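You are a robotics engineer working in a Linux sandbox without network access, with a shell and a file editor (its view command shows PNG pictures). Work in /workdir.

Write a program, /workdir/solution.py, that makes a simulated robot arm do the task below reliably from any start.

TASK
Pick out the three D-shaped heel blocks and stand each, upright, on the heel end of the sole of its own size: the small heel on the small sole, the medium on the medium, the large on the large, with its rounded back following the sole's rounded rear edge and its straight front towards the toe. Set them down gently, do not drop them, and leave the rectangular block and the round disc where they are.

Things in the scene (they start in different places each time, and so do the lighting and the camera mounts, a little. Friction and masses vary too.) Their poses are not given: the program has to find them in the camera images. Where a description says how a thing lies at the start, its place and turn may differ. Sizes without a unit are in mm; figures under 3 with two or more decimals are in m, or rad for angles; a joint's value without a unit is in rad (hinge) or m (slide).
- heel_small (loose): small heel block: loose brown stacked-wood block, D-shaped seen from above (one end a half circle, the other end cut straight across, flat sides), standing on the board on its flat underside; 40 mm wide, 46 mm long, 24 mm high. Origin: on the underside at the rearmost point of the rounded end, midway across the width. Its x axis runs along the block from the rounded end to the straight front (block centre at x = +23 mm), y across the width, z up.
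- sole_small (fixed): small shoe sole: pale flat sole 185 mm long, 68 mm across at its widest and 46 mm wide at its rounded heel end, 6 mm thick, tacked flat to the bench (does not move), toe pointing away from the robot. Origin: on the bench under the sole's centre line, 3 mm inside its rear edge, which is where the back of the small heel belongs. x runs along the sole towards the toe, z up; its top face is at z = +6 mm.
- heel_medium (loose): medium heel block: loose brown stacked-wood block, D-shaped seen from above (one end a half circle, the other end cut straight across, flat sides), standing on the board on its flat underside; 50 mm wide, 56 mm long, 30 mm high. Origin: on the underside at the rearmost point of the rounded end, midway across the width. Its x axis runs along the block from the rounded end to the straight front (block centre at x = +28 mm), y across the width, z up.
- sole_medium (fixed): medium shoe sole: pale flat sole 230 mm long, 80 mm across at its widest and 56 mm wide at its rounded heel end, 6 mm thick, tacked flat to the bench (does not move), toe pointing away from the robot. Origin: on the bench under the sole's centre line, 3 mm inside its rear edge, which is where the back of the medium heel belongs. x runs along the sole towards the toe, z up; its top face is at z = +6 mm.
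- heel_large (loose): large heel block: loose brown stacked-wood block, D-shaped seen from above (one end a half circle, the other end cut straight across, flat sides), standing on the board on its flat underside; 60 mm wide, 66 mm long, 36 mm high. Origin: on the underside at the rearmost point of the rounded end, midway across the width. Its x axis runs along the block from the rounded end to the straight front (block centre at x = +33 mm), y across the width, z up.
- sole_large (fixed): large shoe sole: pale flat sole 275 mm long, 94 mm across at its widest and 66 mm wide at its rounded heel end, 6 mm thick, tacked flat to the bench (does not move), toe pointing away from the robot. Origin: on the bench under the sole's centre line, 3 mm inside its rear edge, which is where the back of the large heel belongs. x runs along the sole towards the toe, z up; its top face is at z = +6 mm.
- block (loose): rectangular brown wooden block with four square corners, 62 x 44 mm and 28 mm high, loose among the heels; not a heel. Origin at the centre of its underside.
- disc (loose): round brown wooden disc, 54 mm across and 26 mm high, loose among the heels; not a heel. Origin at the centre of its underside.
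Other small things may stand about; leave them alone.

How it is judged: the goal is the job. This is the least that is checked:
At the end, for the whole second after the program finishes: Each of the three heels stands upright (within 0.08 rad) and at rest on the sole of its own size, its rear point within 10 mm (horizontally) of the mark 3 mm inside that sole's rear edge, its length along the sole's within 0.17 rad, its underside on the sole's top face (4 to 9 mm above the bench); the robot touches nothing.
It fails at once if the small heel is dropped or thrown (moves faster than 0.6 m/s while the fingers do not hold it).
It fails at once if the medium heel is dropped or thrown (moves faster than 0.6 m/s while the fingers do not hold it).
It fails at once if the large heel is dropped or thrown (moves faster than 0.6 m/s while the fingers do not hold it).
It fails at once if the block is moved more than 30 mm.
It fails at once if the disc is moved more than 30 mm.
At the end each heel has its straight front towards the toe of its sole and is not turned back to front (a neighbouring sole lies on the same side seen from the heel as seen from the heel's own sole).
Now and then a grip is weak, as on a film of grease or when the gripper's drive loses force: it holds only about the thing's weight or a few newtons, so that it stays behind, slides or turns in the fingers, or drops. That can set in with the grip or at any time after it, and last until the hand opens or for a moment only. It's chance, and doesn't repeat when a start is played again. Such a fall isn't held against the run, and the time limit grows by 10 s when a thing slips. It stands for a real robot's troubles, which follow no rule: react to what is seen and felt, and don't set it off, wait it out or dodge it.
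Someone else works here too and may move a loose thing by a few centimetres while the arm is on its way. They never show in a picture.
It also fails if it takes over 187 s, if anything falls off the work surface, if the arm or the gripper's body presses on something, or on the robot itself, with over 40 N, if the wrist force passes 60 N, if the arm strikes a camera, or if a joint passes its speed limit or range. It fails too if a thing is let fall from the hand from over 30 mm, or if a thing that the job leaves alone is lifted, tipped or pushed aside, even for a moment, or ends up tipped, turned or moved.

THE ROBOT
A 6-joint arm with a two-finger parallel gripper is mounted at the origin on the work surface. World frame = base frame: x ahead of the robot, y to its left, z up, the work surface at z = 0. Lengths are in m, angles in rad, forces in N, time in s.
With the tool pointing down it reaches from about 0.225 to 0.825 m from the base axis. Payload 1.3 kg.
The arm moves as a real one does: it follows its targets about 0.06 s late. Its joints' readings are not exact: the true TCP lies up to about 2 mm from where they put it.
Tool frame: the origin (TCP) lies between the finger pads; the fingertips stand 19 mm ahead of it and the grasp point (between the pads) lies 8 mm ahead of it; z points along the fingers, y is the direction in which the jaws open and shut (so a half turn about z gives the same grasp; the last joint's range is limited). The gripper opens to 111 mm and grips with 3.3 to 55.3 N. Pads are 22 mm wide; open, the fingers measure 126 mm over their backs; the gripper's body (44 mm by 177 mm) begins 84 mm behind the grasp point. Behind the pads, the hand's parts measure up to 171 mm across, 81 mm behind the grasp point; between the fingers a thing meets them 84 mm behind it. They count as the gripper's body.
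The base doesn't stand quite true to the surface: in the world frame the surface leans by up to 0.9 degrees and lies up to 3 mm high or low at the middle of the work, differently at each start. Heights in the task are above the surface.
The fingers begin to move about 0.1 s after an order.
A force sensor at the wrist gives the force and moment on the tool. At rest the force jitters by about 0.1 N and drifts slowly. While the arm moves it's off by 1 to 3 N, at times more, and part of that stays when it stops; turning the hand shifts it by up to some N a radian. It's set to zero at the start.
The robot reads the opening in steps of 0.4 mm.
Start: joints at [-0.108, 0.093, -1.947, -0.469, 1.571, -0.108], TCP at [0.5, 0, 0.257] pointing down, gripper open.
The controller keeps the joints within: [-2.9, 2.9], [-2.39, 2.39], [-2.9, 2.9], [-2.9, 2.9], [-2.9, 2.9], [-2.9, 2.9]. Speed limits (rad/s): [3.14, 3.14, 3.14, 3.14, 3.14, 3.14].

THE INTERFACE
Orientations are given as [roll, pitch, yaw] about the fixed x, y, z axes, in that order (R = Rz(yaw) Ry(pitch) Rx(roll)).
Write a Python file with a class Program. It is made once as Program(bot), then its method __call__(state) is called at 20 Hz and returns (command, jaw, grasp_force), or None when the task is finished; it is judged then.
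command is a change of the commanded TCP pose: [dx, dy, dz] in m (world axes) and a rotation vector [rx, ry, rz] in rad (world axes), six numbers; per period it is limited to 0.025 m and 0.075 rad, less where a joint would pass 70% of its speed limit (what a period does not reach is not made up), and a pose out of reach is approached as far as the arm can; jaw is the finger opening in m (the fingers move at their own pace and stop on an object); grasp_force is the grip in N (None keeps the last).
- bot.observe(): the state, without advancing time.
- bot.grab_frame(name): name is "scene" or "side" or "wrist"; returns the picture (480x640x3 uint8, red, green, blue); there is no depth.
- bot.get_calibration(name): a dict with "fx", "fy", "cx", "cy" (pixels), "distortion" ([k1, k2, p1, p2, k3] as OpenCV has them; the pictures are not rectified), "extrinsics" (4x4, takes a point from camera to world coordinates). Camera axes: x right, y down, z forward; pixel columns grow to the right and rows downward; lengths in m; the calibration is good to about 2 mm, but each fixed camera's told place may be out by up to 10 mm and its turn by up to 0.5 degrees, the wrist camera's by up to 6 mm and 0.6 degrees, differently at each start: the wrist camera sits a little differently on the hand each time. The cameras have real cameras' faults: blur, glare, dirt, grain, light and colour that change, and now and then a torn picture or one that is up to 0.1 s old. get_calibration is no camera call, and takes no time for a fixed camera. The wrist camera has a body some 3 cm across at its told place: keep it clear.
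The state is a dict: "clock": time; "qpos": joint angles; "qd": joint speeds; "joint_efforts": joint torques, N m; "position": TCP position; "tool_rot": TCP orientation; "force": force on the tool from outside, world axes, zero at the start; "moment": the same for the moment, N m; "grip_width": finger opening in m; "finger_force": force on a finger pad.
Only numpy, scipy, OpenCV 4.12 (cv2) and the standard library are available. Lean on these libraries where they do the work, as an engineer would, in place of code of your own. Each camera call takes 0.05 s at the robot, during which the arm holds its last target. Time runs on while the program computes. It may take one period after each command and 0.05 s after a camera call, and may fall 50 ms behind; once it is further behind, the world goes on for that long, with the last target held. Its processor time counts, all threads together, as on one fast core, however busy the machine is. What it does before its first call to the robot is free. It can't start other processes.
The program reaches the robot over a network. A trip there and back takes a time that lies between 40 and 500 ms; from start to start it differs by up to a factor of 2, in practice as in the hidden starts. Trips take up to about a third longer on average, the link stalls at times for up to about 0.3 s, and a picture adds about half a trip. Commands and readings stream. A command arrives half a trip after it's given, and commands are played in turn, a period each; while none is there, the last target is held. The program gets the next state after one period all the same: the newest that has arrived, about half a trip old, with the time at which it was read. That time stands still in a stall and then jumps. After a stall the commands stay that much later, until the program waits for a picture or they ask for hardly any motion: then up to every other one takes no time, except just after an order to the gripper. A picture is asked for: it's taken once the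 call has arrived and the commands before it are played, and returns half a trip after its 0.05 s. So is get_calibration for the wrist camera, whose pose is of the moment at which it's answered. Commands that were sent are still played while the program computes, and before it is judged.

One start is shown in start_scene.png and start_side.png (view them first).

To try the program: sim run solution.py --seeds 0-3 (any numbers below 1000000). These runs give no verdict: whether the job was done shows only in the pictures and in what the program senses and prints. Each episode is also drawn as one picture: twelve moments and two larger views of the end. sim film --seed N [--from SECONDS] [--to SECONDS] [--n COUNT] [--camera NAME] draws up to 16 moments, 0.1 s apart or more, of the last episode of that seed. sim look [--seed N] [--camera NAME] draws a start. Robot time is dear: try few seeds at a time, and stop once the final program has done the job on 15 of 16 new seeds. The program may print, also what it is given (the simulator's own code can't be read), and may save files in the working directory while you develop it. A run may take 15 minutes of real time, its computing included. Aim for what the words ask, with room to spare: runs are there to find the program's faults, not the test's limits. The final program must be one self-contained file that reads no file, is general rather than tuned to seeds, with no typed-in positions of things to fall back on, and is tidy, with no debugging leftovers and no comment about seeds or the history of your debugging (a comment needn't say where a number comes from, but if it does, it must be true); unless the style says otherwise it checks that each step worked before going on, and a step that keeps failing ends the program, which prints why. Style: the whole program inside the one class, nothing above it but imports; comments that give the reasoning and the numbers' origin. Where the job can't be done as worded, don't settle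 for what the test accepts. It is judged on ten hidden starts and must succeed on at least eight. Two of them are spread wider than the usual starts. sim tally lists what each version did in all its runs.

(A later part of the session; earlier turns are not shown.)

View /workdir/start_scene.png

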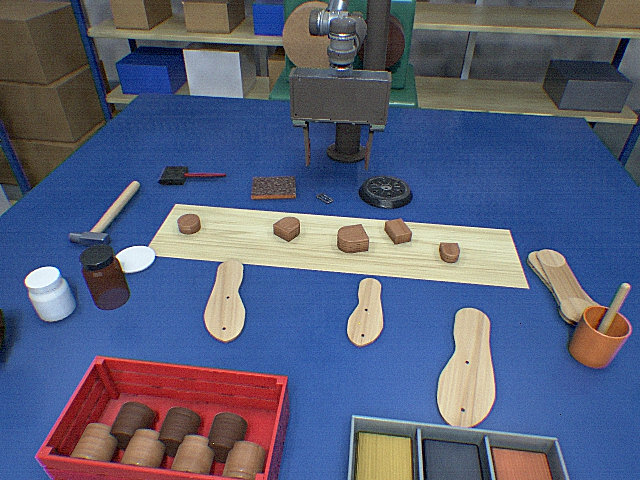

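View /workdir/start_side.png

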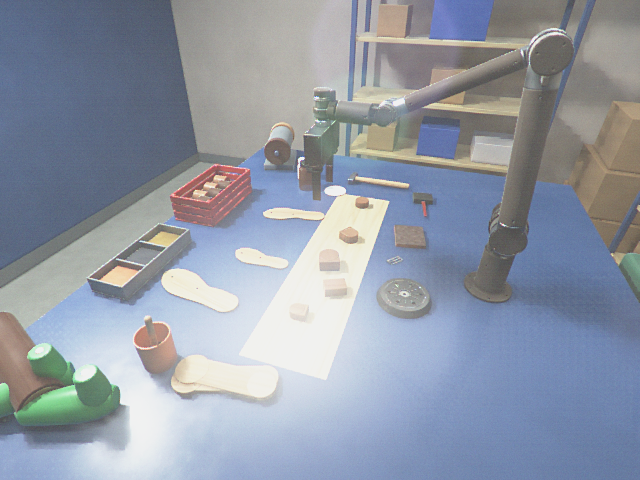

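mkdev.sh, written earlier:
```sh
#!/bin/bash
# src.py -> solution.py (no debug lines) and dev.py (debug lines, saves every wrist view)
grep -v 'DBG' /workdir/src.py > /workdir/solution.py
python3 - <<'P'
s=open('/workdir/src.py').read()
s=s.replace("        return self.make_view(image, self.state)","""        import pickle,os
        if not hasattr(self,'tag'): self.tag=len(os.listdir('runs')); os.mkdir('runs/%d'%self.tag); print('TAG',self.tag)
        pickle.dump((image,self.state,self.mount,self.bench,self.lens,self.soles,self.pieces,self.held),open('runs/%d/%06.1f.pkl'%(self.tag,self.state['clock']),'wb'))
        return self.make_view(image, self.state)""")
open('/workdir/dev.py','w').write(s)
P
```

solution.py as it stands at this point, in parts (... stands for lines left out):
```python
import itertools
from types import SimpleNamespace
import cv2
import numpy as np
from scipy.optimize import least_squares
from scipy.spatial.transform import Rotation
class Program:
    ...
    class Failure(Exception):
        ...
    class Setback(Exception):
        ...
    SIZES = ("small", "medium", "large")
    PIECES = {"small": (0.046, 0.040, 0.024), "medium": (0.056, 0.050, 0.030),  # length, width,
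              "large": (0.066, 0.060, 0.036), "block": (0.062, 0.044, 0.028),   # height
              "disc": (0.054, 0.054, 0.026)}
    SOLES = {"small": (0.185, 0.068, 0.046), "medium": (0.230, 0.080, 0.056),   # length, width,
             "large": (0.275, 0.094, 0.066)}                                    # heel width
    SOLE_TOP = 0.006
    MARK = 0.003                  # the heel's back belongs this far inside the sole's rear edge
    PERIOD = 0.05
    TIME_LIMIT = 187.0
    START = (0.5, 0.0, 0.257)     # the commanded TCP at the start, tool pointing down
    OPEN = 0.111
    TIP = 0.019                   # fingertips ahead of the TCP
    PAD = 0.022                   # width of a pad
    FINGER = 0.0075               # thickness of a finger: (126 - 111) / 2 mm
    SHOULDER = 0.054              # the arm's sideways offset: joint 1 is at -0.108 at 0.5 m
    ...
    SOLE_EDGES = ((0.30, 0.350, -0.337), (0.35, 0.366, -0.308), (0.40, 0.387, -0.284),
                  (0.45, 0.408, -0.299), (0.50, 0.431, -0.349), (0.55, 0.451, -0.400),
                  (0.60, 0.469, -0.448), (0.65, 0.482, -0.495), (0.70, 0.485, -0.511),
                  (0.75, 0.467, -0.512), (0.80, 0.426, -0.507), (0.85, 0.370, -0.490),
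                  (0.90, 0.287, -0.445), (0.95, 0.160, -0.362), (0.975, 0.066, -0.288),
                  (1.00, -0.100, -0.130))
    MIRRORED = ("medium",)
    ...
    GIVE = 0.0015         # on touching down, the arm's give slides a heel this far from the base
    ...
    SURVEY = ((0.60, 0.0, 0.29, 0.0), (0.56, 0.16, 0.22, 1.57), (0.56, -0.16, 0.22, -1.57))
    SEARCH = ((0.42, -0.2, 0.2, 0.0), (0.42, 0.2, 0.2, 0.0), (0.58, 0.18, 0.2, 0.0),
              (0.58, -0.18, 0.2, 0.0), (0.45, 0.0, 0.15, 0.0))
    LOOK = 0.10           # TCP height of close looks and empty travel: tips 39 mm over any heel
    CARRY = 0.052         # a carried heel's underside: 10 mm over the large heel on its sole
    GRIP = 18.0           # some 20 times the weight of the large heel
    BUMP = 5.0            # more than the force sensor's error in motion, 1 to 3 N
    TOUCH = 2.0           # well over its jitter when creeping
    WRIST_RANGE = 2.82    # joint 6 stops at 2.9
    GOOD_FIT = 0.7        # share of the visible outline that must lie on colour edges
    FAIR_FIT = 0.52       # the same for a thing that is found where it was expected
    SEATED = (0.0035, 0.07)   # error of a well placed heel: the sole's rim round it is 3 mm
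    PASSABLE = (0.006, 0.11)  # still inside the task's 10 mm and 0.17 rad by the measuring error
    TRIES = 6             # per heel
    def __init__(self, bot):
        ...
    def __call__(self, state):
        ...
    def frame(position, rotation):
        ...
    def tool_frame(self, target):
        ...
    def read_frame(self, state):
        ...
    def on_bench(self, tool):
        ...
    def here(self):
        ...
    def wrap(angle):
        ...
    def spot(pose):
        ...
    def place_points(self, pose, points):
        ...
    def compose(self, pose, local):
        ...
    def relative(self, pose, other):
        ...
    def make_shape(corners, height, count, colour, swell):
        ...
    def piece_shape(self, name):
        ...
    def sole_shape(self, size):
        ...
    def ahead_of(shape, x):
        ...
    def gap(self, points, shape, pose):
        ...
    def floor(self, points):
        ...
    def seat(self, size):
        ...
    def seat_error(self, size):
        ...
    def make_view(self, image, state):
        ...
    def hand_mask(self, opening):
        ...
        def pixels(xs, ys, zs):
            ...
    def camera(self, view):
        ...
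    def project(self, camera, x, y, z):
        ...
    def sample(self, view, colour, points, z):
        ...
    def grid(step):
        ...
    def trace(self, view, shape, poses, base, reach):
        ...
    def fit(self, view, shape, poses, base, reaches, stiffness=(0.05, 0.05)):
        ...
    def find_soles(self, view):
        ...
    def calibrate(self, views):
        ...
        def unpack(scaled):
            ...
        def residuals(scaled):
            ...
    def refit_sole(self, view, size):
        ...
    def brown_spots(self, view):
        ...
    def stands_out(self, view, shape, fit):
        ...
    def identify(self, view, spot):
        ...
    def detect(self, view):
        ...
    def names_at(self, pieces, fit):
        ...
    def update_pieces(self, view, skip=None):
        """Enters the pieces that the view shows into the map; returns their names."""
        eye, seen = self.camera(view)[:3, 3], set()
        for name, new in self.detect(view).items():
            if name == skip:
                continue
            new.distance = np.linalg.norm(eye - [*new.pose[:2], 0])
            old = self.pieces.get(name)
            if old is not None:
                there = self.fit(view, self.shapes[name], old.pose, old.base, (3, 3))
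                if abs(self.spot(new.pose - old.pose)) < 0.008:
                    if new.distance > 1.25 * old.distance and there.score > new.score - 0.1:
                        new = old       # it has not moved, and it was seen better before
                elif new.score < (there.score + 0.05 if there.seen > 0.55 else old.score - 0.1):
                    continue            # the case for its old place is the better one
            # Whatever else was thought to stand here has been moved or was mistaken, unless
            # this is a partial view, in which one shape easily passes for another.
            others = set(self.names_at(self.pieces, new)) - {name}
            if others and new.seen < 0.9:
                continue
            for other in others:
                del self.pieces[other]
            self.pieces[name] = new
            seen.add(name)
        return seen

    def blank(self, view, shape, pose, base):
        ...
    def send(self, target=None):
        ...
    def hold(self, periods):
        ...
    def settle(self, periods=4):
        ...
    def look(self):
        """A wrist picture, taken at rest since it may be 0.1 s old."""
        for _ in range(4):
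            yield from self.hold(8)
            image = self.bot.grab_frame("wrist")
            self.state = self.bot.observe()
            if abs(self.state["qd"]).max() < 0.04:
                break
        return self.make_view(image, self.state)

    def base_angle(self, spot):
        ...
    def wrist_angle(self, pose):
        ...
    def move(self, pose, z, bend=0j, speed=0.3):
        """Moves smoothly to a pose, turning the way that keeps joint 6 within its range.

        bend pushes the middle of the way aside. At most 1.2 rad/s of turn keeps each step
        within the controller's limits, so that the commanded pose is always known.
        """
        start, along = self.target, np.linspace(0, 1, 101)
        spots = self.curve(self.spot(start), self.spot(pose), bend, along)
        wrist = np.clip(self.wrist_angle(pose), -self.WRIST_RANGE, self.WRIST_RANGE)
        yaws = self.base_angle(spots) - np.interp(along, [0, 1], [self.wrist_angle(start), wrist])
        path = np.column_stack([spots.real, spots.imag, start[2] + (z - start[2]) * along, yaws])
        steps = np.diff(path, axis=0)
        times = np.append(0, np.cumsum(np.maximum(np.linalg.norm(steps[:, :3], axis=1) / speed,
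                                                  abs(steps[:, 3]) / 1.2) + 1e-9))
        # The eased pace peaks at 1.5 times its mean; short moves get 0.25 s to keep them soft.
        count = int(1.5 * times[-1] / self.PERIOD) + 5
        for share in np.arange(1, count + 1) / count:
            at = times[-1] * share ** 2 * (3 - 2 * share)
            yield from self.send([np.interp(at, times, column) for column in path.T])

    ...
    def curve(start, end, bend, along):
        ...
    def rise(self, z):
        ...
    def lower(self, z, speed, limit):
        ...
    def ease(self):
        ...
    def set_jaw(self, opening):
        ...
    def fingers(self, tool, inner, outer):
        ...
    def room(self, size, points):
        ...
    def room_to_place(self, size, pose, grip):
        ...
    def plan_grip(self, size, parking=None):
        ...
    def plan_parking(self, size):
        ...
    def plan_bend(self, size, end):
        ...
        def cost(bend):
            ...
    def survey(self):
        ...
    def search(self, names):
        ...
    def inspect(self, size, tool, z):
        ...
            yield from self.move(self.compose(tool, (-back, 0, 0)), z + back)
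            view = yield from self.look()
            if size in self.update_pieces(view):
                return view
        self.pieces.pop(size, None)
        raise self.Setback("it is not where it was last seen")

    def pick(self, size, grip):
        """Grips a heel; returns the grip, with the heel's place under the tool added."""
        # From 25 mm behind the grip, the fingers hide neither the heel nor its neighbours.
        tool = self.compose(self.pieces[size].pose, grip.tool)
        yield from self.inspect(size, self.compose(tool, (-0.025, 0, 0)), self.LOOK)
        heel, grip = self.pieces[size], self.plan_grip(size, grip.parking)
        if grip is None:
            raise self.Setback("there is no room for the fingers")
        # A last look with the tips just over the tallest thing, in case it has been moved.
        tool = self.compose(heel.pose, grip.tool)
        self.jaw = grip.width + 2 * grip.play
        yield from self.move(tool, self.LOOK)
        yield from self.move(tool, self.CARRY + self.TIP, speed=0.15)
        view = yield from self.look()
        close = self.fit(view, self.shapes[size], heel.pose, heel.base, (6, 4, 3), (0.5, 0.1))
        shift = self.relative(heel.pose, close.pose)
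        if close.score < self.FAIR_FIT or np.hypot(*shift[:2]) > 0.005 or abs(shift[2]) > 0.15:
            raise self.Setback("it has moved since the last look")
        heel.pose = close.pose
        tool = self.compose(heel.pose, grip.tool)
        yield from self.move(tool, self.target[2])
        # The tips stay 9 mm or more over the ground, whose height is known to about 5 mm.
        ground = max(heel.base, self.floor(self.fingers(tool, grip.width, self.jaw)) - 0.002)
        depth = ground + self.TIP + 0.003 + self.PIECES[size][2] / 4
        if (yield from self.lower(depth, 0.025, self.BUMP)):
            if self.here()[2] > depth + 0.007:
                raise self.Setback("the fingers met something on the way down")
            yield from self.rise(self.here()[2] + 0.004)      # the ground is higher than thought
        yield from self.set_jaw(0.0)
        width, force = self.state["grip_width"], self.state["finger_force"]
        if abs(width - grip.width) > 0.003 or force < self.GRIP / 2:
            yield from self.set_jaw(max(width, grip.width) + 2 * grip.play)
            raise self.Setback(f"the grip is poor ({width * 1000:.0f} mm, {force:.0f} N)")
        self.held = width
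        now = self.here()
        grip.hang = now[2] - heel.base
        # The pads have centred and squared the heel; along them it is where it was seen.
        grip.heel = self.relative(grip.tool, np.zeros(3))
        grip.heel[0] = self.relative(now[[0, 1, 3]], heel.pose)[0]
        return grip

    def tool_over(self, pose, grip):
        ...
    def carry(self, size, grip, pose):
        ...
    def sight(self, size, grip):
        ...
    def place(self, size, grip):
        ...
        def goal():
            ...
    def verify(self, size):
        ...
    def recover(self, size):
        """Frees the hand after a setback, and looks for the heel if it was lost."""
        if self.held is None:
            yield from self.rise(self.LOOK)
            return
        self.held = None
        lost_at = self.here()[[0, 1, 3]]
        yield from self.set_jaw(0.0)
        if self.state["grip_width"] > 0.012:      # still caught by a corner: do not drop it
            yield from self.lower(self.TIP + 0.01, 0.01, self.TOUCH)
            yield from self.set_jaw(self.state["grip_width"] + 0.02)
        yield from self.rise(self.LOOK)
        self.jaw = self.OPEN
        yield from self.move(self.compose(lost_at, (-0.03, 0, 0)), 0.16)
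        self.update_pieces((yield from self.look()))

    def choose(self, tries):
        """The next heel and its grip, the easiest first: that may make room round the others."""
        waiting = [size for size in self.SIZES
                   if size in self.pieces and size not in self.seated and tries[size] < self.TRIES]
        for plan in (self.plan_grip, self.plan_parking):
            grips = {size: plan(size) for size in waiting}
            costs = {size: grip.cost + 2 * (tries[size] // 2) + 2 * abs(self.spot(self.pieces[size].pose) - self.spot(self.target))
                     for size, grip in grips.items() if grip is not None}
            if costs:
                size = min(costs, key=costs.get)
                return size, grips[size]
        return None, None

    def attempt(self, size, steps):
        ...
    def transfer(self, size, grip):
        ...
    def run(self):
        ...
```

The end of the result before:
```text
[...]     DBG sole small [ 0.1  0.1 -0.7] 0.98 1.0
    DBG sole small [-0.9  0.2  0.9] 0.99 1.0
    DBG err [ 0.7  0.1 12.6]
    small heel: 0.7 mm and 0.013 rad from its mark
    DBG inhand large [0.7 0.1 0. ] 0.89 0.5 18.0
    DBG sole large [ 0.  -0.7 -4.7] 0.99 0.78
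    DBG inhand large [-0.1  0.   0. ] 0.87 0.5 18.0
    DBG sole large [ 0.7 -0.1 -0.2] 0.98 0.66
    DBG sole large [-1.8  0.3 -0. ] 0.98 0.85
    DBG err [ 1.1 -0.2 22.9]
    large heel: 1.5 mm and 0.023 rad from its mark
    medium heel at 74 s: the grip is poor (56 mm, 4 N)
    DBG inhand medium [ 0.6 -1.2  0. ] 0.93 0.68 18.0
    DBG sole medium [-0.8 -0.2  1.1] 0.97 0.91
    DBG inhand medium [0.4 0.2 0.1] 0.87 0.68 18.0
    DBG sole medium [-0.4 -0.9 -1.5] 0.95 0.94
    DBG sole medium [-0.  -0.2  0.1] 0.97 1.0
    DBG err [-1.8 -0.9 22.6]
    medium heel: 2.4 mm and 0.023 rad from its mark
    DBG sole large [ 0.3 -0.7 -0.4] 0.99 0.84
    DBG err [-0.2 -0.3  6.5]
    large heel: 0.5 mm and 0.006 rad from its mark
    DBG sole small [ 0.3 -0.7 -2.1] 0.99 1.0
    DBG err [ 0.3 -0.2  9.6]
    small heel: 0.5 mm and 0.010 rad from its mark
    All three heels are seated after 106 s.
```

```bash
cd /workdir; python3 - <<'E'
s=open('src.py').read()
def rep(a,b):
    global s
    assert s.count(a)==1,(s.count(a),a)
    s=s.replace(a,b)
a=s.index("        yield from self.set_jaw(0.0)\n        width, force"); b=s.index("        now = self.here()\n        grip.hang")
s=s[:a]+"        yield from self.close_on(grip)\n"+s[b:]
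rep('''    def pick(self''','''    def close_on(self, grip):
        """Closes the fingers; a grip that feels weak is given up and taken once more."""
        for _ in range(2):
            yield from self.set_jaw(0.0)
            width, force = self.state["grip_width"], self.state["finger_force"]
            print("DBG grip", round(self.state["clock"], 1), round(width * 1000, 1), round(force, 1))
            # Every span of the block and the disc differs by 2 mm or more from every heel's.
            fits = abs(width - grip.width) < 0.0015
            if fits and force > self.GRIP / 2:
                self.held = width
                return
            yield from self.set_jaw(max(width, grip.width) + 2 * grip.play)
            if not fits:
                break
        raise self.Setback(f"the grip is poor ({width * 1000:.0f} mm, {force:.0f} N)")

    def pick(self''')
rep("            seen.add(name)\n        return seen\n","            seen.add(name)\n        return seen & set(self.pieces)\n")
rep("""                break
        return self.make_view""","""                break
        # Steps that the arm could not follow are not made up: go on from where it is.
        if np.linalg.norm(self.here()[:3] - self.target[:3]) > 0.015:
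            self.target, self.commanded = self.here(), self.read_frame(self.state)
        return self.make_view""")
open('src.py','w').write(s)
E
./mkdev.sh; cat solution.py; awk 'length>110' solution.py | wc -l
```

```bash
cd /workdir; python3 - <<'E'
s=open('dev.py').read()
s=s.replace("for plan in (self.plan_grip, self.plan_parking):","for plan in ((self.plan_grip, self.plan_parking) if any(tries.values()) else (self.plan_parking,)):")
s=s.replace("""            at = times[-1] * share""","""            if self.held and bend is not None and speed == 0.25 and len(self.seated) == 1 and share > 0.5 and not hasattr(self, 'inj'):
                self.inj = 5; self.jaw = self.held + 0.01; print('INJECT drop', self.state['clock'])
            elif getattr(self, 'inj', 0):
                self.inj -= 1
                if not self.inj: self.jaw = 0.0
            at = times[-1] * share""")
open('inject.py','w').write(s)
E
sim run inject.py --seeds 112 | grep -vE "DBG (sole|inhand|touch|jaw|found)"
```

```text
import itertools
from types import SimpleNamespace

import cv2
import numpy as np
from scipy.optimize import least_squares
from scipy.spatial.transform import Rotation


class Program:
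    """Stands three D-shaped heels on the soles of their sizes.

    All seeing is done with the wrist camera, by fitting the known outlines to colour edges.
    1. Survey. The soles cannot move, so pictures of them with the hand turned three ways also
       give the camera's true seat on the hand and the lean of the bench.
    2. For each heel: look closely, grip, carry, look at heel and sole together, lower until
       the sole is felt, let go, and look again. A heel that is lost on the way or does not
       sit well is simply found and picked up anew.

    Units are m, rad, N and s. Places are in the bench's frame (z = 0 on its surface); a point
    of the plane is a complex number x + iy, and a pose is the array (x, y, yaw).
    """

    class Failure(Exception):
        """The job cannot go on; the text says why."""

    class Setback(Exception):
        """One try at a heel came to nothing; the text says why."""

    # ---- From the task's description ----
    SIZES = ("small", "medium", "large")
    PIECES = {"small": (0.046, 0.040, 0.024), "medium": (0.056, 0.050, 0.030),  # length, width,
              "large": (0.066, 0.060, 0.036), "block": (0.062, 0.044, 0.028),   # height
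              "disc": (0.054, 0.054, 0.026)}
    SOLES = {"small": (0.185, 0.068, 0.046), "medium": (0.230, 0.080, 0.056),   # length, width,
             "large": (0.275, 0.094, 0.066)}                                    # heel width
    SOLE_TOP = 0.006
    MARK = 0.003                  # the heel's back belongs this far inside the sole's rear edge
    PERIOD = 0.05
    TIME_LIMIT = 187.0
    START = (0.5, 0.0, 0.257)     # the commanded TCP at the start, tool pointing down
    OPEN = 0.111
    TIP = 0.019                   # fingertips ahead of the TCP
    PAD = 0.022                   # width of a pad
    FINGER = 0.0075               # thickness of a finger: (126 - 111) / 2 mm
    SHOULDER = 0.054              # the arm's sideways offset: joint 1 is at -0.108 at 0.5 m

    # ---- Measured in rectified wrist pictures ----
    # A sole's edges ahead of its heel seat: share of the length, then the outer and the waisted
    # edge as shares of the greatest width. The medium sole is the others' mirror image.
    SOLE_EDGES = ((0.30, 0.350, -0.337), (0.35, 0.366, -0.308), (0.40, 0.387, -0.284),
                  (0.45, 0.408, -0.299), (0.50, 0.431, -0.349), (0.55, 0.451, -0.400),
                  (0.60, 0.469, -0.448), (0.65, 0.482, -0.495), (0.70, 0.485, -0.511),
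                  (0.75, 0.467, -0.512), (0.80, 0.426, -0.507), (0.85, 0.370, -0.490),
                  (0.90, 0.287, -0.445), (0.95, 0.160, -0.362), (0.975, 0.066, -0.288),
                  (1.00, -0.100, -0.130))
    MIRRORED = ("medium",)

    # ---- Measured in practice runs ----
    GIVE = 0.0015         # on touching down, the arm's give slides a heel this far from the base

    # ---- Choices ----
    # TCP x, y, z, yaw. The camera sees about 0.5 m by 1 m of bench from these heights.
    SURVEY = ((0.60, 0.0, 0.29, 0.0), (0.56, 0.16, 0.22, 1.57), (0.56, -0.16, 0.22, -1.57))
    SEARCH = ((0.42, -0.2, 0.2, 0.0), (0.42, 0.2, 0.2, 0.0), (0.58, 0.18, 0.2, 0.0),
              (0.58, -0.18, 0.2, 0.0), (0.45, 0.0, 0.15, 0.0))
    LOOK = 0.10           # TCP height of close looks and empty travel: tips 39 mm over any heel
    CARRY = 0.052         # a carried heel's underside: 10 mm over the large heel on its sole
    GRIP = 18.0           # some 20 times the weight of the large heel
    BUMP = 5.0            # more than the force sensor's error in motion, 1 to 3 N
    TOUCH = 2.0           # well over its jitter when creeping
    WRIST_RANGE = 2.82    # joint 6 stops at 2.9
    GOOD_FIT = 0.7        # share of the visible outline that must lie on colour edges
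    FAIR_FIT = 0.52       # the same for a thing that is found where it was expected
    SEATED = (0.0035, 0.07)   # error of a well placed heel: the sole's rim round it is 3 mm
    PASSABLE = (0.006, 0.11)  # still inside the task's 10 mm and 0.17 rad by the measuring error
    TRIES = 6             # per heel

    def __init__(self, bot):
        self.bot = bot
        self.shapes = {name: self.piece_shape(name) for name in self.PIECES}
        self.sole_shapes = {size: self.sole_shape(size) for size in self.SIZES}
        self.bench = np.eye(4)        # bench frame to world
        self.mount = None             # camera frame to tool frame
        self.lens = self.distortion = None
        self.soles = {}               # size: pose of the middle of the rear edge
        self.pieces = {}              # name: latest sighting (pose of the middle of the outline)
        self.target = np.array([*self.START, 0.0])
        self.commanded = self.tool_frame(self.target)
        self.jaw = self.OPEN
        self.held = None              # finger opening while a heel is gripped
        self.seated = set()
        self.placings = dict.fromkeys(self.SIZES, 0)
        self.state = None
        self.steps = self.run()

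    def __call__(self, state):
        self.state = state
        try:
            return next(self.steps, None)
        except self.Failure as failure:
            print(f"Stopped at {state['clock']:.0f} s: {failure}")
            return None

    # ------------------------------------------------------------------ geometry

    @staticmethod
    def frame(position, rotation):
        matrix = np.eye(4)
        matrix[:3, :3], matrix[:3, 3] = rotation.as_matrix(), position
        return matrix

    def tool_frame(self, target):
        """World frame of the tool at (x, y, z, yaw), pointing squarely at the bench."""
        return self.bench @ self.frame(target[:3], Rotation.from_euler("xyz", [np.pi, 0, target[3]]))

    def read_frame(self, state):
        return self.frame(state["position"], Rotation.from_euler("xyz", state["tool_rot"]))

    def on_bench(self, tool):
        """(x, y, z, yaw) of a world frame of the tool."""
        local = np.linalg.inv(self.bench) @ tool
        return np.array([*local[:3, 3], np.arctan2(local[1, 0], local[0, 0])])

    def here(self):
        return self.on_bench(self.read_frame(self.state))

    @staticmethod
    def wrap(angle):
        return (angle + np.pi) % (2 * np.pi) - np.pi

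    @staticmethod
    def spot(pose):
        return pose[..., 0] + 1j * pose[..., 1]

    def place_points(self, pose, points):
        return self.spot(pose) + np.exp(1j * pose[2]) * points

    def compose(self, pose, local):
        point = self.place_points(pose, self.spot(np.asarray(local)))
        return np.array([point.real, point.imag, pose[2] + local[2]])

    def relative(self, pose, other):
        """The other pose as seen from the first."""
        point = (self.spot(other) - self.spot(pose)) * np.exp(-1j * pose[2])
        return np.array([point.real, point.imag, self.wrap(other[2] - pose[2])])

    @staticmethod
    def make_shape(corners, height, count, colour, swell):
        """A prism: evenly spaced points and outward normals of an anticlockwise polygon."""
        ring = np.append(corners, corners[0])
        along = np.append(0, np.cumsum(abs(np.diff(ring))))
        at = (np.arange(count) + 0.5) * along[-1] / count
        tangents = np.interp(at + 5e-4, along, ring) - np.interp(at - 5e-4, along, ring)
        return SimpleNamespace(corners=corners, points=np.interp(at, along, ring), height=height,
                               normals=-1j * tangents / abs(tangents), colour=colour, swell=swell)

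    def piece_shape(self, name):
        length, width, height = self.PIECES[name]
        front = length / 2 + 0.5j * width * np.array([-1, 1])
        if name == "disc":
            corners = width / 2 * np.exp(2j * np.pi * np.arange(48) / 48)
        elif name == "block":
            corners = np.append(front, -front)
        else:
            back = width / 2 * np.exp(1j * np.pi * np.linspace(0.5, 1.5, 25))
            corners = np.append(front, back + (width - length) / 2)
        return self.make_shape(corners, height, 56, "brown", -0.0005 if name in self.SIZES else -0.0015)

    def sole_shape(self, size):
        length, width, heel = self.SOLES[size]
        share, outer, waisted = np.array(self.SOLE_EDGES).T
        corners = np.concatenate([heel / 2 * (1 + np.exp(1j * np.pi * np.linspace(0.5, 1.5, 25))),
                                  [0.27 * length - 0.5j * heel],
                                  share * length + 1j * waisted * width,
                                  (share * length + 1j * outer * width)[::-1]])
        if size in self.MIRRORED:
            corners = corners.conj()[::-1]
        return self.make_shape(corners, self.SOLE_TOP, 120, "pale", 0.0007)

    @staticmethod
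    def ahead_of(shape, x):
        """The part of a shape's outline beyond x."""
        keep = shape.points.real > x
        return SimpleNamespace(**{**vars(shape), "points": shape.points[keep], "normals": shape.normals[keep]})

    def gap(self, points, shape, pose):
        """Least distance from the points to a shape's outline; negative inside it."""
        outline = self.place_points(pose, shape.corners) * 1000
        polygon = np.column_stack([outline.real, outline.imag]).astype(np.float32)
        return -max(cv2.pointPolygonTest(polygon, (p.real, p.imag), True)
                    for p in np.atleast_1d(points) * 1000) / 1000

    def floor(self, points):
        """Height of what lies under the points: a sole or the bench."""
        on_sole = any(self.gap(points, self.sole_shapes[size], pose) < 0
                      for size, pose in self.soles.items())
        return self.SOLE_TOP if on_sole else 0.0

    def seat(self, size):
        """The pose that a heel is to have."""
        return self.compose(self.soles[size], (self.MARK + self.PIECES[size][0] / 2, 0, 0))

    def seat_error(self, size):
        """Distance of the heel's back from its mark, and its turn against the sole."""
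        back = self.compose(self.pieces[size].pose, (-self.PIECES[size][0] / 2, 0, 0))
        x, y, turn = self.relative(self.soles[size], back)
        return np.array([np.hypot(x - self.MARK, y), abs(turn)])

    # ------------------------------------------------------------------ pictures

    def make_view(self, image, state):
        """Two colour maps of a wrist picture, NaN where the hand is in the way.

        Ratios of colours do not change in shadow. "pale" (red over blue) parts wood from the
        blue mat. "brown" (red over green) parts the pieces from pale wood; the share of green
        over blue that is taken off it is the board's own ratio of the two, about 0.35, so that
        haze and glare leave the board's value alone. Counting from the board's median takes
        out the colour of the light, and the floor under it wipes out the edges to the mat.
        """
        image = cv2.undistort(image, self.lens, self.distortion).astype(np.float32)
        red, green, blue = cv2.split(np.log(cv2.GaussianBlur(image, (0, 0), 1.0) + 6))
        pale, brown = red - blue, red - green - 0.35 * (green - blue)
        hidden = self.hand_mask(state["grip_width"])
        values = pale[~hidden][::7]
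        levels = np.clip(128 + 80 * values, 0, 255).astype(np.uint8)
        wood = levels >= min(cv2.threshold(levels, 0, 1, cv2.THRESH_OTSU)[0], levels.max())
        board = np.median(brown[~hidden][::7][wood])
        steps = abs(brown - np.roll(brown, 2, 0))[~hidden][::7][wood]
        grain = np.clip(4 * np.median(steps), 0.015, 0.04)
        brown = np.maximum(brown - board, -0.02)
        pale[hidden] = brown[hidden] = np.nan
        return SimpleNamespace(pale=pale, brown=brown, grain=grain, tool=self.read_frame(state))

    def hand_mask(self, opening):
        """Pixels that show the fingers or the gripper's body, with 3 mm to spare."""
        def pixels(xs, ys, zs):
            corners = np.array(list(itertools.product(xs, ys, zs))).T
            return np.column_stack(self.project(self.mount, *corners)).astype(np.int32)

        mask = np.zeros((480, 640), np.uint8)
        half = self.PAD / 2 + 0.003
        # The top of a held heel is about level with the TCP, and hides the tips below it.
        tip = self.TIP + 0.003 if self.held is None else 0.0
        for side in (-1, 1):
            ys = side * (opening / 2 + np.array([-0.003, self.FINGER + 0.004]))
            finger = pixels((-half, half), ys, (tip, -0.076))
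            cv2.fillConvexPoly(mask, cv2.convexHull(finger), 1)
        # The body is 44 mm thick and begins 76 mm behind the TCP.
        mask[pixels((0.025,), (-0.08, 0.08), (-0.076,))[:, 1].min():] = 1
        return mask > 0

    def camera(self, view):
        return np.linalg.inv(self.bench) @ view.tool @ self.mount

    def project(self, camera, x, y, z):
        rows = (self.lens @ np.linalg.inv(camera)[:3]).astype(np.float32)
        u, v, depth = (a * x + b * y + (c * z + d) for a, b, c, d in rows)
        return u / depth, v / depth

    def sample(self, view, colour, points, z):
        u, v = self.project(self.camera(view), points.real, points.imag, z)
        u, v = (a.reshape(-1, a.shape[-1]).astype(np.float32) for a in (u, v))
        return cv2.remap(getattr(view, colour), u, v, cv2.INTER_LINEAR,
                         borderValue=np.nan).reshape(points.shape)

    @staticmethod
    def grid(step):
        """Points over the bench in front of the robot, as far out as a toe can lie."""
        return np.arange(0.22, 0.98, step)[:, None] + 1j * np.arange(-0.52, 0.52, step)

    # ------------------------------------------------------------------ outline fitting

    def trace(self, view, shape, poses, base, reach):
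        """For each (x, y, yaw, swell), seeks the colour edge across each point of the shape's silhouette.

        The silhouette runs along the lower rim of the sides that face the camera and along
        the upper rim of the others. reach is the length of the search in pixels, either way.
        """
        eye = self.camera(view)[:3, 3]
        turns, swells = np.exp(1j * poses[:, 2:3]), poses[:, 3:]
        normals = turns * shape.normals
        points = self.spot(poses)[:, None] + turns * shape.points + swells * normals
        facing = ((complex(*eye[:2]) - points) * normals.conj()).real > 0
        z = (base + shape.height * ~facing).astype(np.float32)
        pixel = (eye[2] - base) / self.lens[0, 0]
        across = (pixel * np.arange(-reach - 2, reach + 3)).astype(np.float32)
        lines = points.astype(np.complex64)[..., None] + normals.astype(np.complex64)[..., None] * across
        profile = self.sample(view, shape.colour, lines, z[..., None])
        drops = profile[..., :-2] - profile[..., 2:]
        visible = np.isfinite(drops[..., reach:reach + 3]).all(-1)
        drops = np.nan_to_num(drops)
        drops = (2 * drops + np.roll(drops, 1, 1) + np.roll(drops, -1, 1)) / 4     # less grain
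< truncated lines 294-660 >
...          # The spare 0.08 rad is for corrections made after the choice.
            if room > 0.002 and abs(wrists).max() < self.WRIST_RANGE - 0.08:
                grip.cost = (drawback + 500 * (0.010 - play) + 1000 * max(0.010 - room, 0)
                             + 0.2 * np.ptp(wrists))
                grips.append(grip)
        return min(grips, key=lambda grip: grip.cost, default=None)

    def plan_parking(self, size):
        """A grip that takes a heel to open ground, from where its seat may be within reach."""
        pose = self.pieces[size].pose
        spots = (np.arange(0.40, 0.57, 0.04)[:, None] + 1j * np.arange(-0.28, 0.29, 0.04)).ravel()
        for spot in spots[np.argsort(abs(spots - self.spot(pose)))]:
            soles = min(self.gap(spot, self.sole_shapes[name], sole) for name, sole in self.soles.items())
            # A heel's corner is up to 45 mm from its middle, and a finger takes 20 mm more.
            if min(soles, self.room(size, spot)) < 0.065:
                continue
            for turn in (0, np.pi / 2, -np.pi / 2):
                grip = self.plan_grip(size, np.array([spot.real, spot.imag, self.soles[size][2] + turn]))
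                if grip is not None:
                    return grip
        return None

    def plan_bend(self, size, end):
        """Bends the way round the other pieces, so that a heel that slips falls on none."""
        start, along = self.spot(self.target), np.linspace(0, 1, 40)
        others = np.array([self.spot(piece.pose) for name, piece in self.pieces.items() if name != size])

        def cost(bend):
            spots = self.curve(start, end, bend, along)
            # Two pieces touch at up to 0.08 between their middles; a falling one needs more.
            nearness = np.maximum(0.10 - abs(spots[:, None] - others), 0).sum(1) / 0.05
            # The way stays among the things of the job, away from the clutter around them.
            astray = (np.maximum(abs(spots.real - 0.53) - 0.19, 0)
                      + np.maximum(abs(spots.imag) - max(abs(start.imag), abs(end.imag), 0.25), 0))
            return (abs(np.diff(spots)) * (1 + 8 * nearness[1:] ** 2 + 200 * astray[1:])).sum()

        shifts = np.arange(-4, 5) * 0.035
        return min((shifts[:, None] + 1j * shifts).ravel(), key=cost)

    # ------------------------------------------------------------------ the job

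    def survey(self):
        """Finds the soles, calibrates on them and maps the loose pieces."""
        yield from self.hold(10)
        told = self.bot.get_calibration("wrist")
        self.mount = np.linalg.inv(self.read_frame(self.bot.observe())) @ told["extrinsics"]
        self.lens = np.array([[told["fx"], 0, told["cx"]], [0, told["fy"], told["cy"]], [0, 0, 1]])
        self.distortion = np.asarray(told["distortion"], float)
        views = [(yield from self.look())]
        for x, y, z, yaw in self.SURVEY:
            yield from self.move(np.array([x, y, yaw]), z, speed=0.4)
            views.append((yield from self.look()))
        for view in views[1:] + views[:1]:
            if len(self.soles) < 3:
                self.find_soles(view)
        if len(self.soles) < 3:
            raise self.Failure(f"sole not found: {', '.join(set(self.SIZES) - set(self.soles))}")
        self.calibrate(views)
        self.target = self.on_bench(self.commanded)
        for view in views:
            self.update_pieces(view)

    def search(self, names):
        """Looks the bench over, nearest part first, until the named pieces are on the map."""
        here = self.spot(self.target)
        for x, y, z, yaw in sorted(self.SEARCH, key=lambda stop: abs(complex(*stop[:2]) - here)):
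            if all(name in self.pieces for name in names):
                return
            yield from self.rise(0.15)
            yield from self.move(np.array([x, y, yaw]), z)
            self.update_pieces((yield from self.look()))

    def inspect(self, size, tool, z):
        """Looks at a heel and its neighbours from above; returns the view."""
        self.jaw = self.OPEN
        # Glare or dirt on the lens may spoil the first picture; the second is from elsewhere.
        for back in (0.0, 0.035):
            yield from self.move(self.compose(tool, (-back, 0, 0)), z + back)
            view = yield from self.look()
            if size in self.update_pieces(view):
                return view
        self.pieces.pop(size, None)
        raise self.Setback("it is not where it was last seen")

    def close_on(self, grip):
        """Closes the fingers; a grip that feels weak is given up and taken once more."""
        for _ in range(2):
            yield from self.set_jaw(0.0)
            width, force = self.state["grip_width"], self.state["finger_force"]
            # Every span of the block and the disc differs by 2 mm or more from every heel's.
            fits = abs(width - grip.width) < 0.0015
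            if fits and force > self.GRIP / 2:
                self.held = width
                return
            yield from self.set_jaw(max(width, grip.width) + 2 * grip.play)
            if not fits:
                break
        raise self.Setback(f"the grip is poor ({width * 1000:.0f} mm, {force:.0f} N)")

    def pick(self, size, grip):
        """Grips a heel; returns the grip, with the heel's place under the tool added."""
        # From 25 mm behind the grip, the fingers hide neither the heel nor its neighbours.
        tool = self.compose(self.pieces[size].pose, grip.tool)
        yield from self.inspect(size, self.compose(tool, (-0.025, 0, 0)), self.LOOK)
        heel, grip = self.pieces[size], self.plan_grip(size, grip.parking)
        if grip is None:
            raise self.Setback("there is no room for the fingers")
        # A last look with the tips just over the tallest thing, in case it has been moved.
        tool = self.compose(heel.pose, grip.tool)
        self.jaw = grip.width + 2 * grip.play
        yield from self.move(tool, self.LOOK)
        yield from self.move(tool, self.CARRY + self.TIP, speed=0.15)
        view = yield from self.look()
        close = self.fit(view, self.shapes[size], heel.pose, heel.base, (6, 4, 3), (0.5, 0.1))
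        shift = self.relative(heel.pose, close.pose)
        if close.score < self.FAIR_FIT or np.hypot(*shift[:2]) > 0.005 or abs(shift[2]) > 0.15:
            raise self.Setback("it has moved since the last look")
        heel.pose = close.pose
        tool = self.compose(heel.pose, grip.tool)
        yield from self.move(tool, self.target[2])
        # The tips stay 9 mm or more over the ground, whose height is known to about 5 mm.
        ground = max(heel.base, self.floor(self.fingers(tool, grip.width, self.jaw)) - 0.002)
        depth = ground + self.TIP + 0.003 + self.PIECES[size][2] / 4
        if (yield from self.lower(depth, 0.025, self.BUMP)):
            if self.here()[2] > depth + 0.007:
                raise self.Setback("the fingers met something on the way down")
            yield from self.rise(self.here()[2] + 0.004)      # the ground is higher than thought
        yield from self.close_on(grip)
        now = self.here()
        grip.hang = now[2] - heel.base
        # The pads have centred and squared the heel; along them it is where it was seen.
        grip.heel = self.relative(grip.tool, np.zeros(3))
        grip.heel[0] = self.relative(now[[0, 1, 3]], heel.pose)[0]
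        return grip

    def tool_over(self, pose, grip):
        """Where the tool must be for the held heel to come down at the pose."""
        tool = self.compose(pose, self.relative(grip.heel, np.zeros(3)))
        tool[:2] *= 1 - self.GIVE / np.hypot(*tool[:2])
        return tool

    def carry(self, size, grip, pose):
        tool = self.tool_over(pose, grip)
        yield from self.rise(self.CARRY + grip.hang)
        yield from self.move(tool, self.target[2], self.plan_bend(size, self.spot(tool)), speed=0.25)

    def sight(self, size, grip):
        """Measures the held heel and what lies below it in one picture, so that the errors of
        camera and arm cancel. Returns whether the heel still sits in the fingers as gripped."""
        view = yield from self.look()
        now, shape = self.on_bench(view.tool), self.shapes[size]
        expected, base = self.compose(now[[0, 1, 3]], grip.heel), now[2] - grip.hang
        # The pads fix the heel's turn better than the little that shows of its outline.
        heel = self.fit(view, shape, expected, base, (8, 4, 3), (0.5, 1000))
        firm = heel.score > self.FAIR_FIT and abs(self.spot(heel.pose - expected)) < 0.005
        if firm:
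            grip.heel = self.relative(now[[0, 1, 3]], heel.pose)
        self.blank(view, shape, heel.pose, base)
        self.refit_sole(view, size)
        self.update_pieces(view, skip=size)
        return firm

    def place(self, size, grip):
        """Sets the held heel down on its seat or parking place; returns whether on its seat."""
        origin = self.pieces.pop(size)
        aside, base = grip.parking, self.SOLE_TOP if grip.parking is None else 0.0

        def goal():
            return self.seat(size) if aside is None else aside

        yield from self.carry(size, grip, goal())
        firm = yield from self.sight(size, grip)
        if self.room_to_place(size, goal(), grip) < 0:      # something has been put in the way
            aside, base = origin.pose, origin.base
            yield from self.carry(size, grip, goal())
        yield from self.move(self.tool_over(goal(), grip), self.target[2])
        # The state is a network trip old, so the last stretch is crept: 9 mm, or as much as the
        # heel can have sunk in the fingers.
        touchdown = base + grip.hang
        if not (yield from self.lower(touchdown + (0.009 if firm else 0.024), 0.03, self.BUMP)):
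            # Play in the joints lets the hand drift up to 4 mm unread; a second sight catches it.
            yield from self.sight(size, grip)
            yield from self.move(self.tool_over(goal(), grip), self.target[2])
            # If no touch is felt 6 mm past the mark, the heel is down and sliding in a weak grip.
            yield from self.lower(touchdown - 0.006, 0.006, self.TOUCH)
        yield from self.ease()
        self.held = None
        yield from self.set_jaw(grip.width + 2 * grip.play)
        if self.state["grip_width"] < grip.width + grip.play:
            raise self.Failure("the fingers do not open")
        self.pieces[size] = SimpleNamespace(pose=goal(), base=base, score=0.0, distance=np.inf)
        yield from self.rise(self.LOOK)
        return aside is None

    def verify(self, size):
        """Measures a heel against its sole in one picture, and notes whether it sits well."""
        # Another try takes about 25 s. For a heel that has passed before or has been placed
        # twice, or if the others need the time, a somewhat larger error will do.
        lenient = (size in self.seated or self.placings[size] >= 2
                   or self.state["clock"] > self.TIME_LIMIT - 30 * (4 - len(self.seated)))
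        self.seated.discard(size)
        view = yield from self.inspect(size, self.compose(self.seat(size), (-0.01, 0, 0)), 0.125)
        self.refit_sole(view, size)
        error = self.seat_error(size)
        print(f"{size} heel: {error[0] * 1000:.1f} mm and {error[1]:.3f} rad from its mark")
        if (error < (self.PASSABLE if lenient else self.SEATED)).all():
            self.seated.add(size)

    def recover(self, size):
        """Frees the hand after a setback, and looks for the heel if it was lost."""
        if self.held is None:
            yield from self.rise(self.LOOK)
            return
        self.held = None
        lost_at = self.here()[[0, 1, 3]]
        yield from self.set_jaw(0.0)
        if self.state["grip_width"] > 0.012:      # still caught by a corner: do not drop it
            yield from self.lower(self.TIP + 0.01, 0.01, self.TOUCH)
            yield from self.set_jaw(self.state["grip_width"] + 0.02)
        yield from self.rise(self.LOOK)
        self.jaw = self.OPEN
        yield from self.move(self.compose(lost_at, (-0.03, 0, 0)), 0.16)
        self.update_pieces((yield from self.look()))

    def choose(self, tries):
        """The next heel and its grip, the easiest first: that may make room round the others."""
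        waiting = [size for size in self.SIZES
                   if size in self.pieces and size not in self.seated and tries[size] < self.TRIES]
        for plan in (self.plan_grip, self.plan_parking):
            grips = {size: plan(size) for size in waiting}
            costs = {size: grip.cost + 2 * (tries[size] // 2) + 2 * abs(self.spot(self.pieces[size].pose) - self.spot(self.target))
                     for size, grip in grips.items() if grip is not None}
            if costs:
                size = min(costs, key=costs.get)
                return size, grips[size]
        return None, None

    def attempt(self, size, steps):
        try:
            yield from steps
        except self.Setback as setback:
            print(f"{size} heel at {self.state['clock']:.0f} s: {setback}")
            yield from self.recover(size)

    def transfer(self, size, grip):
        grip = yield from self.pick(size, grip)
        if (yield from self.place(size, grip)):
            self.placings[size] += 1
            yield from self.verify(size)

    def run(self):
        yield from self.survey()
        yield from self.search(self.PIECES)
        tries, reviewed = dict.fromkeys(self.SIZES, 0), False
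        while len(self.seated) < 3:
            size, grip = self.choose(tries)
            if size is None:
                yield from self.search(set(self.SIZES) - self.seated)
                size, grip = self.choose(tries)
            if size is None:
                raise self.Failure("; ".join(
                    f"the {size} heel " + ("is not to be found standing upright" if size not in self.pieces else
                                           f"is not seated after {self.TRIES} tries" if tries[size] >= self.TRIES else
                                           "is hemmed in")
                    for size in self.SIZES if size not in self.seated))
            if self.state["clock"] > self.TIME_LIMIT - 20:
                raise self.Failure("no time is left for another try")
            tries[size] += 1
            yield from self.attempt(size, self.transfer(size, grip))
            if len(self.seated) == 3 and not reviewed and self.state["clock"] < self.TIME_LIMIT - 35:
                # Someone may have moved one of the two earlier heels in the meantime.
                reviewed = True
                for other in sorted(self.seated - {size}, key=lambda other: abs(self.soles[other][1] - self.target[1])):
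                    yield from self.attempt(other, self.verify(other))
        print(f"All three heels are seated after {self.state['clock']:.0f} s.")
5
```

```text
seed 112: ran (126.63 s, 5.97 s of it while the program computed)
  peaks (forces smoothed over 0.04 s; joint_speed as a share of its limit): {'wrist_N': 13.27, 'joint_speed': 0.44}
  printed:
    TAG 20
    DBG calib [-3.   0.6 -1.2 -5.  -0.2 -6.7 -0.3 -5.1 -2.1  0.9] 1.0081 0.63 880
    DBG inspect large 18.3 [ 0.4432 -0.197   0.8915] 0.95
    DBG close large [0.005 0.    0.   ] 0.01 [ 1.4 -0.1  6.1] 0.97 1.0
    DBG grip 23.9 59.8 18.0
    DBG down large 34.8 expected 31.4 off [ 2.  -0.8 -0.  -5.3] [ 1.2 -0.5  8.2]
    DBG inspect large 38.3 [ 0.4392 -0.2007  0.1528] 0.98
    DBG close large [0.005 0.    0.   ] 0.01 [ 1.6  1.  -8.2] 0.97 1.0
    DBG grip 43.9 60.2 18.0
    DBG down large 55.0 expected 37.4 off [2.5 0.5 0.  3.2] [1.7 0.  8.2]
    DBG inspect large 58.5 [0.5321 0.061  0.1544] 0.91
    DBG err [ 0.5  0.1 19.8]
    large heel: 0.8 mm and 0.020 rad from its mark
    DBG inspect small 60.9 [0.4412 0.1839 0.1519] 0.98
    DBG close small [0.005 0.    0.   ] 0.01 [ 0.5  2.1 -0.4] 0.97 1.0
    DBG grip 66.7 39.8 18.0
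    INJECT drop 67.9583
    small heel at 70 s: it slipped from the fingers
    DBG inspect small 74.7 [0.5277 0.2088 0.1075] 0.94
    DBG close small [0.005 0.    0.   ] 0.01 [  0.3  -0.1 -10.4] 0.96 1.0
    DBG grip 80.3 40.1 17.8
    DBG down small 90.5 expected 38.4 off [ 2.6  0.5  0.  -0.2] [0.5 0.2 6.7]
    DBG inspect small 93.9 [0.5605 0.2364 6.1063] 0.87
    DBG err [ 0.2  0.1 10.8]
    small heel: 0.2 mm and 0.011 rad from its mark
    DBG inspect medium 98.2 [ 0.5129 -0.308   1.62  ] 0.93
    DBG close medium [0.005 0.    0.   ] 0.01 [ 0.2  0.6 -1.2] 0.81 1.0
    DBG grip 103.9 49.8 18.0
    DBG down medium 115.6 expected 35.8 off [ 2.1 -1.3 -0.   4.9] [ 1.  -0.6  7.2]
    DBG inspect medium 119.0 [ 0.6366 -0.3171 -0.093 ] 0.81
    DBG err [1.  0.2 3. ]
    medium heel: 1.0 mm and 0.003 rad from its mark
    DBG inspect large 122.4 [0.5327 0.0602 0.148 ] 0.95
    DBG err [ 0.7  0.  15.5]
    large heel: 0.8 mm and 0.015 rad from its mark
    DBG inspect small 124.9 [ 0.5612  0.2355 -0.1932] 0.83
    DBG err [ 0.2  0.  -5.9]
    small heel: 0.3 mm and 0.006 rad from its mark
    All three heels are seated after 125 s.
seed 112 drawn, picture: /workdir/pics/film_27_112.png
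1 run
```

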